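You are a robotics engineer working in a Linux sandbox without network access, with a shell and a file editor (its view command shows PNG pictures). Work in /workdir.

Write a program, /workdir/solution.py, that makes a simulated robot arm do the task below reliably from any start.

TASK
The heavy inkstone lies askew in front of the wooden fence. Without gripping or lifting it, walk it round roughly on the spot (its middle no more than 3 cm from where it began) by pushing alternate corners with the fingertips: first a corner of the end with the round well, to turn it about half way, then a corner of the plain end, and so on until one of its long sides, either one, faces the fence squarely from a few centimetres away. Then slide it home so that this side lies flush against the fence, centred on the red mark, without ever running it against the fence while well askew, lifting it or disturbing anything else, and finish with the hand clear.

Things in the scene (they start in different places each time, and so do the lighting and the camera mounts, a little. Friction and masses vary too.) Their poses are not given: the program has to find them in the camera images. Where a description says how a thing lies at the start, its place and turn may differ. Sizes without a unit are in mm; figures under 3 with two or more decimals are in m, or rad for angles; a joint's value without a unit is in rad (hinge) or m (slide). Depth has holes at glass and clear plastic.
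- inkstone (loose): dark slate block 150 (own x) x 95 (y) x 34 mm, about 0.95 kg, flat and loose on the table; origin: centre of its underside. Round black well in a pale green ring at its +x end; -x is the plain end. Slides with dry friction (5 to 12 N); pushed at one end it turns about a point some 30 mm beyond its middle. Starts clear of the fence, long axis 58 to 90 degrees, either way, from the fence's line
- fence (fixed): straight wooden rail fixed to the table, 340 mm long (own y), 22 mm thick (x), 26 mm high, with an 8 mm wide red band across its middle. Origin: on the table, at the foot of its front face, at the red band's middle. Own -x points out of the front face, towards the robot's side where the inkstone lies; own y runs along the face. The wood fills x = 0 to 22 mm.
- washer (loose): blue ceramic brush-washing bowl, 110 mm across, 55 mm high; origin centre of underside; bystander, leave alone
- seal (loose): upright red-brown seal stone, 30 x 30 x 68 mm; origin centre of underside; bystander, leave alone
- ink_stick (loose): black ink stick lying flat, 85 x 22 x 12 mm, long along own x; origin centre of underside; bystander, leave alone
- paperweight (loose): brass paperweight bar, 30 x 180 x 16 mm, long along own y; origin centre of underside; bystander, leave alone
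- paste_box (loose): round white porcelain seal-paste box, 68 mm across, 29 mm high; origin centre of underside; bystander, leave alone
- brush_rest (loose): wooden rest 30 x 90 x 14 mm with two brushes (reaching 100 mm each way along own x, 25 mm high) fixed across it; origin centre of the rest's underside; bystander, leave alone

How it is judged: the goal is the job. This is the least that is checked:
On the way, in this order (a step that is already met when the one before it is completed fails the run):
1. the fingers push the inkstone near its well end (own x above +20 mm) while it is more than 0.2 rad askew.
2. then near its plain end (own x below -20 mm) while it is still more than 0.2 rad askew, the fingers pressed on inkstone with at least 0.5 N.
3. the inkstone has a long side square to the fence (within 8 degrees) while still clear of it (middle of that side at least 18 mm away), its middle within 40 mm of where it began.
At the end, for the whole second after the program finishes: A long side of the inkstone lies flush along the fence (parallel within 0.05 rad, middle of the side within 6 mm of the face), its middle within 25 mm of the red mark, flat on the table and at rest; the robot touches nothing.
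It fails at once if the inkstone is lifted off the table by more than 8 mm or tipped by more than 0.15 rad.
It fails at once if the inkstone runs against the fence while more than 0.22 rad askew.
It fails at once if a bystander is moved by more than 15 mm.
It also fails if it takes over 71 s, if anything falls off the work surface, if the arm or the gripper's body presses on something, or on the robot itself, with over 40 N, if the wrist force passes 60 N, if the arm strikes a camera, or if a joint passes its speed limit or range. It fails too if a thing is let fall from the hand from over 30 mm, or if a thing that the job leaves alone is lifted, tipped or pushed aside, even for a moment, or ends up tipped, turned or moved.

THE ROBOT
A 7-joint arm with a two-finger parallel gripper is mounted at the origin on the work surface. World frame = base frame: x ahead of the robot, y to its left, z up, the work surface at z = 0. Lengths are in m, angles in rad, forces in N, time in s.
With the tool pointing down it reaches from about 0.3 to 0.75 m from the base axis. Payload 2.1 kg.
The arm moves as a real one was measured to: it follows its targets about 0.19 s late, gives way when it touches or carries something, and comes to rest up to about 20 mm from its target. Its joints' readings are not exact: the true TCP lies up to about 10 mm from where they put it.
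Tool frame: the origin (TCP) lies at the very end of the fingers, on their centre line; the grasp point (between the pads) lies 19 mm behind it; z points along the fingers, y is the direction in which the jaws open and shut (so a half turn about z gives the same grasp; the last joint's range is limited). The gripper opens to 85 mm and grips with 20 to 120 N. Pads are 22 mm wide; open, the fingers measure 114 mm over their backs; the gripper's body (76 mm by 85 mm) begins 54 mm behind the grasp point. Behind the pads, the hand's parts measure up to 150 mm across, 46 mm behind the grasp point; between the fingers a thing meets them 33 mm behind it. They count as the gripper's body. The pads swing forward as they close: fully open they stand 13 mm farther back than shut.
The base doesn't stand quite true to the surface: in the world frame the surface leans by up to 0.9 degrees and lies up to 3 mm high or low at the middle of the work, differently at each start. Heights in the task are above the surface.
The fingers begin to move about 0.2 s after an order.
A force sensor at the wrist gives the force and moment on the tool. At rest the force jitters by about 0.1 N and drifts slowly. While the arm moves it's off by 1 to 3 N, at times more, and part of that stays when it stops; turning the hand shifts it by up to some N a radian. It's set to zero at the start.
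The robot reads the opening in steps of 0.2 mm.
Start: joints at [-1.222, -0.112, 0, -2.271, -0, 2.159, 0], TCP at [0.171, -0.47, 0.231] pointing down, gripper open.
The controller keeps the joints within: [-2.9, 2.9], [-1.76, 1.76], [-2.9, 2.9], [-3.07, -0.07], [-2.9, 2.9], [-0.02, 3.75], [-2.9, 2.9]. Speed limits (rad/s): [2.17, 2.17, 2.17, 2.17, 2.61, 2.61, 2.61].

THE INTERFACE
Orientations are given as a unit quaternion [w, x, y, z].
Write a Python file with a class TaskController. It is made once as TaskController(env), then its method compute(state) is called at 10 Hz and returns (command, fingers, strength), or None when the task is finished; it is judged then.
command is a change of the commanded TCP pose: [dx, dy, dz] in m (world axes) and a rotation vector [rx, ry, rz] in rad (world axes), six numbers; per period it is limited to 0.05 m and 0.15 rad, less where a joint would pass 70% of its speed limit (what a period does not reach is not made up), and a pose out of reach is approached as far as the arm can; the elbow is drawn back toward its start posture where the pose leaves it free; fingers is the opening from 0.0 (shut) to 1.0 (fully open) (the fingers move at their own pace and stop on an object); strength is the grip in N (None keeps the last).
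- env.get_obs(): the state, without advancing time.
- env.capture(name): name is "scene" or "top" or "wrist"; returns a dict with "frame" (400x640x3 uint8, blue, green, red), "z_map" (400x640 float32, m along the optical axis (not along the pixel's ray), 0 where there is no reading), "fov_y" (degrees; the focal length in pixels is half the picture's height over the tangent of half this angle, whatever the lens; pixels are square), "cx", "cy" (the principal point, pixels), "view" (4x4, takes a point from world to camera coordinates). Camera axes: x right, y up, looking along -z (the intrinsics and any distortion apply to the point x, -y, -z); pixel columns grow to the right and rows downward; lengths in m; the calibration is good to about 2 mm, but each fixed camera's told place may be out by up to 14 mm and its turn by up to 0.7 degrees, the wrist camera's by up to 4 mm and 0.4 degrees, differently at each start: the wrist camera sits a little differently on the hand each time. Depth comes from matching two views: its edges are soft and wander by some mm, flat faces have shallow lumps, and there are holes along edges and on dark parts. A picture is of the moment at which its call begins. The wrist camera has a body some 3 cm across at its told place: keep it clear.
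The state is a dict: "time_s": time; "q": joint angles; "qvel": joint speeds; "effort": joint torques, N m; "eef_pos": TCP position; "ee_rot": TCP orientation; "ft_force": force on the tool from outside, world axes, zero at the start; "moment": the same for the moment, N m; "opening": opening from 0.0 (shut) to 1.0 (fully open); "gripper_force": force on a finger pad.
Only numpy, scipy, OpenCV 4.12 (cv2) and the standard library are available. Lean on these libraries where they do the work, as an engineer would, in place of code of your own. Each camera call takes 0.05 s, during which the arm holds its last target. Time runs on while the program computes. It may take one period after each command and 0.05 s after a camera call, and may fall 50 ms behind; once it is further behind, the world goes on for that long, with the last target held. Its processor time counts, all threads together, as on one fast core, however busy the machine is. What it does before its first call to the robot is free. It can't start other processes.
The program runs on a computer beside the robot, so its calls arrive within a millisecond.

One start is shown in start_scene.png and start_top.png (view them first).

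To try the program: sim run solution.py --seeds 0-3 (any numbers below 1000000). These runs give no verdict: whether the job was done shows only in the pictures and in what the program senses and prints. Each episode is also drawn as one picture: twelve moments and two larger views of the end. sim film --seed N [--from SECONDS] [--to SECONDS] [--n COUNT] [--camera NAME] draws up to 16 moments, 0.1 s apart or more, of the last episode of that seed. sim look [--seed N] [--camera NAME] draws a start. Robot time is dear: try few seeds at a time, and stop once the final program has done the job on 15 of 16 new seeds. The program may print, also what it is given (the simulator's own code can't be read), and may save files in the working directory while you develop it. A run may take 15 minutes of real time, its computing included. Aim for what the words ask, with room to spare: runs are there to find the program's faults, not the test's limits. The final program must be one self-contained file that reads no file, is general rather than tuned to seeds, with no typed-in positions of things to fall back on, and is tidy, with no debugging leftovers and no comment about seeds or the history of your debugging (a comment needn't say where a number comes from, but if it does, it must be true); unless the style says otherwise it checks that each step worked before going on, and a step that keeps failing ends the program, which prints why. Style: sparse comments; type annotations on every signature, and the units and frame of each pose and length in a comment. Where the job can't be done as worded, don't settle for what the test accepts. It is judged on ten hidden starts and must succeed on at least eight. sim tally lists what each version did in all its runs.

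View /workdir/start_scene.png

View /workdir/start_top.png

```bash
cd /workdir; ls -la; sim --help; sim run --help; sim look --help; sim film --help; nproc; python3 -c "import matplotlib; print('mpl')"
```

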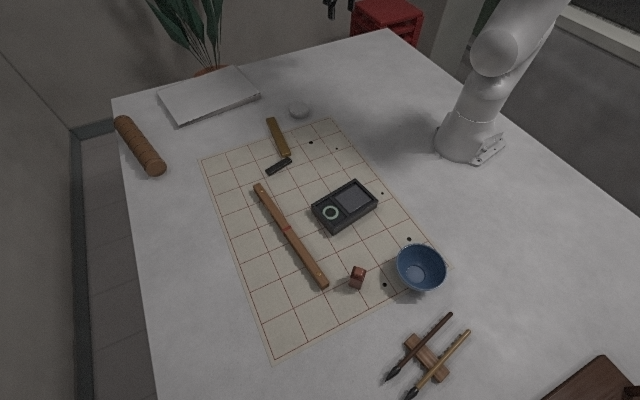

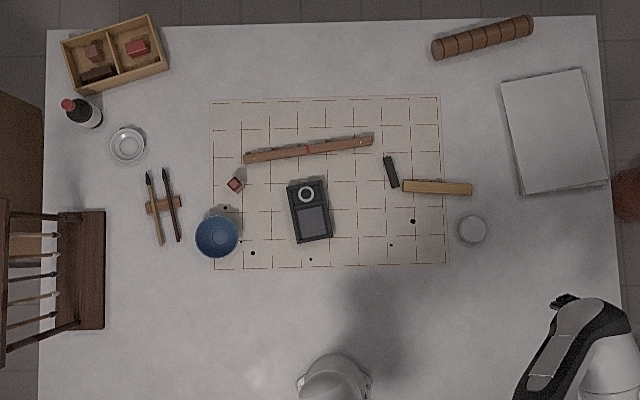

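```text
total 700
drwxr-xr-x  3 agent agent   4096 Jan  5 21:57 .
drwxr-xr-x 23 root  root    4096 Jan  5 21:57 ..
drwxr-xr-x  2 agent agent   4096 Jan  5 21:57 pics
-rw-r--r--  1 agent agent 320003 Jan  1  1970 start_scene.png
-rw-r--r--  1 agent agent 379223 Jan  1  1970 start_top.png
usage: sim [-h] {run,look,film,tally} ...

positional arguments:
  {run,look,film,tally}

options:
  -h, --help            show this help message and exit
usage: sim run [-h] [--seeds SEEDS] [--film] program

positional arguments:
  program

options:
  -h, --help     show this help message and exit
  --seeds SEEDS
  --film
usage: sim look [-h] [--seed SEED] [--camera CAMERA]

options:
  -h, --help       show this help message and exit
  --seed SEED
  --camera CAMERA
usage: sim film [-h] [--seed SEED] [--from START] [--to STOP] [--n N]
                [--camera CAMERA]

options:
  -h, --help       show this help message and exit
  --seed SEED
  --from START
  --to STOP
  --n N
  --camera CAMERA
4
Traceback (most recent call last):
  File "<string>", line 1, in <module>
    import matplotlib; print('mpl')
    ^^^^^^^^^^^^^^^^^
ModuleNotFoundError: No module named 'matplotlib'
```

```bash
cd /workdir; mkdir -p d; cat > probe.py <<'E'
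import numpy as np, pickle, time
from scipy.spatial.transform import Rotation as R
class TaskController:
    def __init__(s, env):
        s.env=env; s.k=0; s.log=[]
        st=env.get_obs(); print(st)
        s.p=np.array(st['eef_pos']); q=st['ee_rot']; s.R=R.from_quat([*q[1:],q[0]])
        print(s.R.as_matrix())
        s.snap(st)
        s.id=int(s.log[0][1]['top']['frame'].sum())%100000
        print('id',s.id)
    def snap(s,st):
        s.log.append((st,{n:s.env.capture(n) for n in('top','scene','wrist')}))
    def compute(s,st):
        s.k+=1
        tgt=np.array([0.45,0,0.28]) if s.k<40 else np.array([0.45,0,0.13])
        Rt=R.from_matrix(np.diag([1,-1,-1.]))
        d=tgt-s.p; n=np.linalg.norm(d); d*=min(1,0.03/max(n,1e-9))
        r=(Rt*s.R.inv()).as_rotvec(); r*=min(1,0.08/max(np.linalg.norm(r),1e-9))
        s.p+=d; s.R=R.from_rotvec(r)*s.R
        if s.k%3==0: print(round(st['time_s'],2),s.p.round(4),np.round(st['eef_pos'],4),np.round(st['ft_force'],2))
        if s.k in(38,58): s.snap(st)
        if s.k==58:
            pickle.dump(s.log,open(f'd/p{s.id}.pkl','wb')); return None
        return np.r_[d,r],0.0,None
E
sim run probe.py --seeds 0-3; ls d pics
```

```text
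seed 0: ran (7.45 s)
  peaks (forces smoothed over 0.04 s; joint_speed as a share of its limit): {'wrist_N': 2.36, 'joint_speed': 0.34}
  printed:
    {'time_s': 0.0, 'q': array([-1.22200148e+00, -1.06348601e-01,  3.03189824e-06, -2.26999554e+00,
           -1.86549861e-08,  2.15922277e+00,  3.03925693e-06]), 'qvel': array([-0.00266577, -0.00126676, -0.002135  , -0.00040747,  0.00115673,
            0.00406295,  0.00065169]), 'effort': array([ -0.07475179, -26.69727127,  -0.17807303,  22.79935009,
             0.58059837,   2.5641011 ,  -0.08295123]), 'eef_pos': array([ 0.17082109, -0.46971883,  0.22905549]), 'ee_rot': array([-0.0012689 ,  0.81907231, -0.57368603, -0.00181196]), 'ft_force': array([0., 0., 0.]), 'moment': array([-0.00163119, -0.00105512, -0.00245358]), 'gripper_force': 0.0, 'opening': 1.0004215456674472}
    [[ 3.41762110e-01 -9.39785280e-01 -1.51235174e-03]
     [-9.39776083e-01 -3.41765457e-01  4.15763246e-03]
     [-4.42415137e-03  3.50748352e-07 -9.99990213e-01]]
    id 87300
    0.35 [ 0.2166 -0.3927  0.2374] [ 0.1747 -0.4666  0.2282] [-1.95 -0.56  0.85]
    0.65 [ 0.2624 -0.3157  0.2458] [ 0.2275 -0.4063  0.2306] [-1.16  1.01 -0.12]
    0.95 [ 0.3082 -0.2386  0.2541] [ 0.2759 -0.3223  0.2439] [-2.75 -1.11 -0.68]
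    1.25 [ 0.354  -0.1616  0.2625] [ 0.3198 -0.2417  0.253 ] [-3.45 -0.57 -0.02]
    1.55 [ 0.3997 -0.0846  0.2708] [ 0.3628 -0.1619  0.2594] [-3.91 -0.52  0.08]
    1.85 [ 0.4455 -0.0075  0.2792] [ 0.4005 -0.0834  0.2686] [-3.86 -1.86 -0.69]
    2.15 [0.45 0.   0.28] [ 0.4399 -0.0119  0.2785] [-4.26  0.41 -0.4 ]
    2.45 [0.45 0.   0.28] [0.4504 0.0013 0.2762] [-4.6  -1.7  -0.45]
    2.75 [0.45 0.   0.28] [ 0.4503 -0.0008  0.2767] [-4.59 -1.91 -0.42]
    3.05 [0.45 0.   0.28] [4.501e-01 2.000e-04 2.774e-01] [-4.3  -2.09 -0.23]
    3.35 [0.45 0.   0.28] [4.499e-01 1.000e-04 2.773e-01] [-4.34 -2.13  0.01]
    3.65 [0.45 0.   0.28] [4.497e-01 2.000e-04 2.773e-01] [-4.48 -1.98 -0.26]
    4.1 [0.45 0.   0.28] [0.4495 0.0005 0.2772] [-4.53 -2.12 -0.21]
    4.4 [0.45 0.   0.19] [0.4485 0.0006 0.2725] [-5.43 -1.67  2.28]
    4.7 [0.45 0.   0.13] [ 4.497e-01 -2.000e-04  1.935e-01] [-4.87 -3.08  0.35]
    5.0 [0.45 0.   0.13] [4.455e-01 3.000e-04 1.247e-01] [-4.14 -2.3  -1.38]
    5.3 [0.45 0.   0.13] [0.4462 0.0007 0.1244] [-4.41 -2.04 -0.02]
    5.6 [0.45 0.   0.13] [0.4463 0.0008 0.1248] [-4.71 -2.32 -0.06]
    5.9 [0.45 0.   0.13] [0.4464 0.0007 0.1248] [-4.61 -2.08  0.1 ]
seed 1: ran (7.45 s)
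  peaks (forces smoothed over 0.04 s; joint_speed as a share of its limit): {'wrist_N': 2.36, 'joint_speed': 0.34}
  printed:
    {'time_s': 0.0, 'q': array([-1.22199965e+00, -1.06356316e-01,  2.99393655e-07, -2.27000034e+00,
            5.80873981e-07,  2.15922833e+00, -7.90451537e-07]), 'qvel': array([-0.00238091,  0.00011675,  0.00270607,  0.00261339,  0.0015358 ,
            0.00161682,  0.00133734]), 'effort': array([  0.31562925, -26.80091371,   0.24714351,  22.76391209,
             0.586527  ,   2.55536601,  -0.08427804]), 'eef_pos': array([ 0.17082092, -0.46971923,  0.22905767]), 'ee_rot': array([-0.00126679,  0.81907306, -0.57368497, -0.00180826]), 'ft_force': array([0., 0., 0.]), 'moment': array([ 0.00242121, -0.00553962,  0.00163895]), 'gripper_force': 0.0, 'opening': 1.0004215456674472}
    [[ 3.41764579e-01 -9.39784388e-01 -1.50870867e-03]
     [-9.39775226e-01 -3.41767909e-01  4.14993412e-03]
     [-4.41567150e-03 -4.53457527e-07 -9.99990251e-01]]
    id 49408
    0.35 [ 0.2166 -0.3927  0.2374] [ 0.1747 -0.4666  0.2282] [-1.96 -1.58  0.65]
    0.65 [ 0.2624 -0.3157  0.2458] [ 0.2275 -0.4063  0.2306] [ 0.95  0.35 -1.49]
    0.95 [ 0.3082 -0.2386  0.2541] [ 0.276  -0.3223  0.2439] [1.   1.2  0.04]
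    1.25 [ 0.354  -0.1616  0.2625] [ 0.3198 -0.2417  0.253 ] [1.1  1.74 0.14]
    1.55 [ 0.3997 -0.0846  0.2708] [ 0.3628 -0.1618  0.2594] [1.11 3.02 0.24]
    1.85 [ 0.4455 -0.0075  0.2792] [ 0.4005 -0.0834  0.2686] [1.4  3.88 2.28]
    2.15 [0.45 0.   0.28] [ 0.4399 -0.0119  0.2785] [1.84 6.28 0.08]
    2.45 [0.45 0.   0.28] [0.4504 0.0013 0.2762] [1.01 3.26 0.11]
    2.75 [0.45 0.   0.28] [ 0.4503 -0.0008  0.2767] [0.95 3.35 0.07]
    3.05 [0.45 0.   0.28] [4.501e-01 2.000e-04 2.774e-01] [0.74 3.39 0.06]
    3.35 [0.45 0.   0.28] [4.499e-01 1.000e-04 2.772e-01] [0.73 3.12 0.13]
    3.65 [0.45 0.   0.28] [4.497e-01 2.000e-04 2.772e-01] [ 0.81  3.5  -0.14]
    4.1 [0.45 0.   0.28] [0.4495 0.0005 0.2772] [ 0.67  3.57 -0.29]
    4.4 [0.45 0.   0.19] [0.4485 0.0006 0.2725] [0.5  3.59 3.19]
    4.7 [0.45 0.   0.13] [ 4.497e-01 -2.000e-04  1.935e-01] [ 1.99  2.05 -0.77]
    5.0 [0.45 0.   0.13] [4.455e-01 3.000e-04 1.247e-01] [ 0.87  2.76 -1.1 ]
    5.3 [0.45 0.   0.13] [0.4462 0.0007 0.1244] [1.15 3.31 0.25]
    5.6 [0.45 0.   0.13] [0.4463 0.0008 0.1248] [0.95 3.46 0.24]
    5.9 [0.45 0.   0.13] [0.4464 0.0007 0.1248] [1.05 3.42 0.29]
seed 2: ran (7.45 s)
  peaks (forces smoothed over 0.04 s; joint_speed as a share of its limit): {'wrist_N': 2.36, 'joint_speed': 0.34}
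  printed:
    {'time_s': 0.0, 'q': array([-1.22199710e+00, -1.06344607e-01,  1.59439954e-06, -2.26999516e+00,
           -1.64423110e-06,  2.15922961e+00,  6.04185162e-07]), 'qvel': array([ 1.69017232e-03,  5.57828315e-04,  1.55699820e-03, -2.45366370e-03,
            1.17966335e-03,  7.71699307e-04,  9.75964554e-05]), 'effort': array([ -0.16655731, -26.67306746,  -0.2826839 ,  22.80737254,
             0.58155792,   2.56663917,  -0.08807976]), 'eef_pos': array([ 0.17082278, -0.46971999,  0.22905426]), 'ee_rot': array([-0.00126748,  0.81907411, -0.57368346, -0.00181098]), 'ft_force': array([0., 0., 0.]), 'moment': array([ 0.00060977,  0.00318123, -0.00173262]), 'gripper_force': 0.0, 'opening': 1.0004215456674472}
    [[ 3.41768024e-01 -9.39783130e-01 -1.51239005e-03]
     [-9.39773948e-01 -3.41771370e-01  4.15418974e-03]
     [-4.42092905e-03  1.53554938e-06 -9.99990228e-01]]
    id 6975
    0.35 [ 0.2166 -0.3927  0.2374] [ 0.1747 -0.4666  0.2282] [-2.4  -2.24 -0.08]
    0.65 [ 0.2624 -0.3157  0.2458] [ 0.2275 -0.4063  0.2306] [-0.53  0.79 -0.05]
    0.95 [ 0.3082 -0.2386  0.2541] [ 0.2759 -0.3223  0.2439] [-0.04  0.34  0.43]
    1.25 [ 0.354  -0.1616  0.2625] [ 0.3198 -0.2417  0.253 ] [-0.09  0.   -0.74]
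    1.55 [ 0.3997 -0.0846  0.2708] [ 0.3628 -0.1619  0.2594] [ 0.44  1.19 -0.87]
    1.85 [ 0.4455 -0.0075  0.2792] [ 0.4005 -0.0834  0.2686] [-0.01  1.39 -0.57]
    2.15 [0.45 0.   0.28] [ 0.4399 -0.0119  0.2785] [0.35 2.6  0.02]
    2.45 [0.45 0.   0.28] [0.4504 0.0013 0.2762] [-0.11  0.98 -0.13]
    2.75 [0.45 0.   0.28] [ 0.4503 -0.0008  0.2767] [ 0.04  1.26 -0.14]
    3.05 [0.45 0.   0.28] [4.501e-01 2.000e-04 2.774e-01] [-0.07  1.02 -0.02]
    3.35 [0.45 0.   0.28] [4.499e-01 1.000e-04 2.773e-01] [0.11 0.83 0.09]
    3.65 [0.45 0.   0.28] [4.497e-01 2.000e-04 2.773e-01] [ 0.03  0.83 -0.05]
    4.1 [0.45 0.   0.28] [0.4495 0.0005 0.2773] [0.1  0.78 0.06]
    4.4 [0.45 0.   0.19] [0.4485 0.0006 0.2725] [-0.64  1.15  2.25]
    4.7 [0.45 0.   0.13] [ 4.497e-01 -2.000e-04  1.935e-01] [-0.04  0.36  1.22]
    5.0 [0.45 0.   0.13] [4.455e-01 3.000e-04 1.247e-01] [-0.25  1.06 -2.45]
    5.3 [0.45 0.   0.13] [0.4462 0.0007 0.1244] [-0.25  1.21 -0.1 ]
    5.6 [0.45 0.   0.13] [0.4463 0.0008 0.1248] [-0.31  1.18  0.11]
    5.9 [0.45 0.   0.13] [0.4463 0.0007 0.1248] [-0.37  1.18  0.18]
seed 3: ran (7.45 s)
  peaks (forces smoothed over 0.04 s; joint_speed as a share of its limit): {'wrist_N': 2.37, 'joint_speed': 0.35}
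  printed:
    {'time_s': 0.0, 'q': array([-1.22199879e+00, -1.06363188e-01, -3.23430292e-07, -2.26999718e+00,
            3.06504766e-06,  2.15922780e+00,  1.17758629e-06]), 'qvel': array([ 3.35574855e-04,  2.01132299e-03, -4.00794635e-04, -9.87702110e-04,
           -1.24560625e-05, -1.46417601e-03, -1.14516235e-04]), 'effort': array([ -0.399807  , -26.91338835,  -0.54151896,  22.71116487,
             0.57531985,   2.54831409,  -0.08128677]), 'eef_pos': array([ 0.17082212, -0.46972083,  0.22906248]), 'ee_rot': array([-0.00126494,  0.81907218, -0.57368625, -0.00180376]), 'ft_force': array([0., 0., 0.]), 'moment': array([-0.00161142, -0.00224017, -0.00342561]), 'gripper_force': 0.0, 'opening': 1.0004215456674472}
    [[ 3.41761676e-01 -9.39785452e-01 -1.50346139e-03]
     [-9.39776326e-01 -3.41764983e-01  4.14174172e-03]
     [-4.40617907e-03 -2.57117115e-06 -9.99990293e-01]]
    id 48441
    0.35 [ 0.2166 -0.3927  0.2374] [ 0.1747 -0.4666  0.2282] [-2.11 -1.94 -0.62]
    0.65 [ 0.2624 -0.3157  0.2458] [ 0.2275 -0.4063  0.2306] [ 0.56 -0.1   0.  ]
    0.95 [ 0.3082 -0.2386  0.2541] [ 0.2759 -0.3223  0.2439] [-0.29  0.23 -0.41]
    1.25 [ 0.354  -0.1616  0.2625] [ 0.3198 -0.2417  0.253 ] [-1.04 -0.33  0.44]
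    1.55 [ 0.3997 -0.0846  0.2708] [ 0.3628 -0.1619  0.2594] [-0.33 -1.45 -0.53]
    1.85 [ 0.4455 -0.0075  0.2792] [ 0.4005 -0.0834  0.2686] [-1.33 -1.19  0.06]
    2.15 [0.45 0.   0.28] [ 0.4399 -0.0119  0.2785] [-0.86  1.95  0.63]
    2.45 [0.45 0.   0.28] [0.4504 0.0013 0.2762] [-0.98 -0.3  -0.41]
    2.75 [0.45 0.   0.28] [ 0.4503 -0.0008  0.2767] [-1.24  0.04 -0.43]
    3.05 [0.45 0.   0.28] [4.501e-01 2.000e-04 2.774e-01] [-0.99 -0.03 -0.29]
    3.35 [0.45 0.   0.28] [4.499e-01 1.000e-04 2.773e-01] [-0.95 -0.14 -0.22]
    3.65 [0.45 0.   0.28] [4.497e-01 2.000e-04 2.773e-01] [-0.98 -0.3  -0.26]
    4.1 [0.45 0.   0.28] [0.4495 0.0005 0.2773] [-1.2   0.02 -0.2 ]
    4.4 [0.45 0.   0.19] [0.4484 0.0006 0.2725] [-1.08 -0.05  2.47]
    4.7 [0.45 0.   0.13] [ 4.497e-01 -2.000e-04  1.935e-01] [-0.38  0.42  0.83]
    5.0 [0.45 0.   0.13] [4.454e-01 3.000e-04 1.247e-01] [-0.96 -0.13 -2.15]
    5.3 [0.45 0.   0.13] [0.4461 0.0007 0.1244] [-0.92  0.12 -0.48]
    5.6 [0.45 0.   0.13] [0.4463 0.0008 0.1248] [-0.91 -0.06 -0.31]
    5.9 [0.45 0.   0.13] [0.4463 0.0007 0.1248] [-1.01  0.19 -0.27]
seed 0 drawn, picture: /workdir/pics/film_4_0.png
seed 1 drawn, picture: /workdir/pics/film_4_1.png
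seed 2 drawn, picture: /workdir/pics/film_4_2.png
seed 3 drawn, picture: /workdir/pics/film_4_3.png
4 run
d:
p48441.pkl
p49408.pkl
p6975.pkl
p87300.pkl

pics:
film_4_0.png
film_4_1.png
film_4_2.png
film_4_3.png
```

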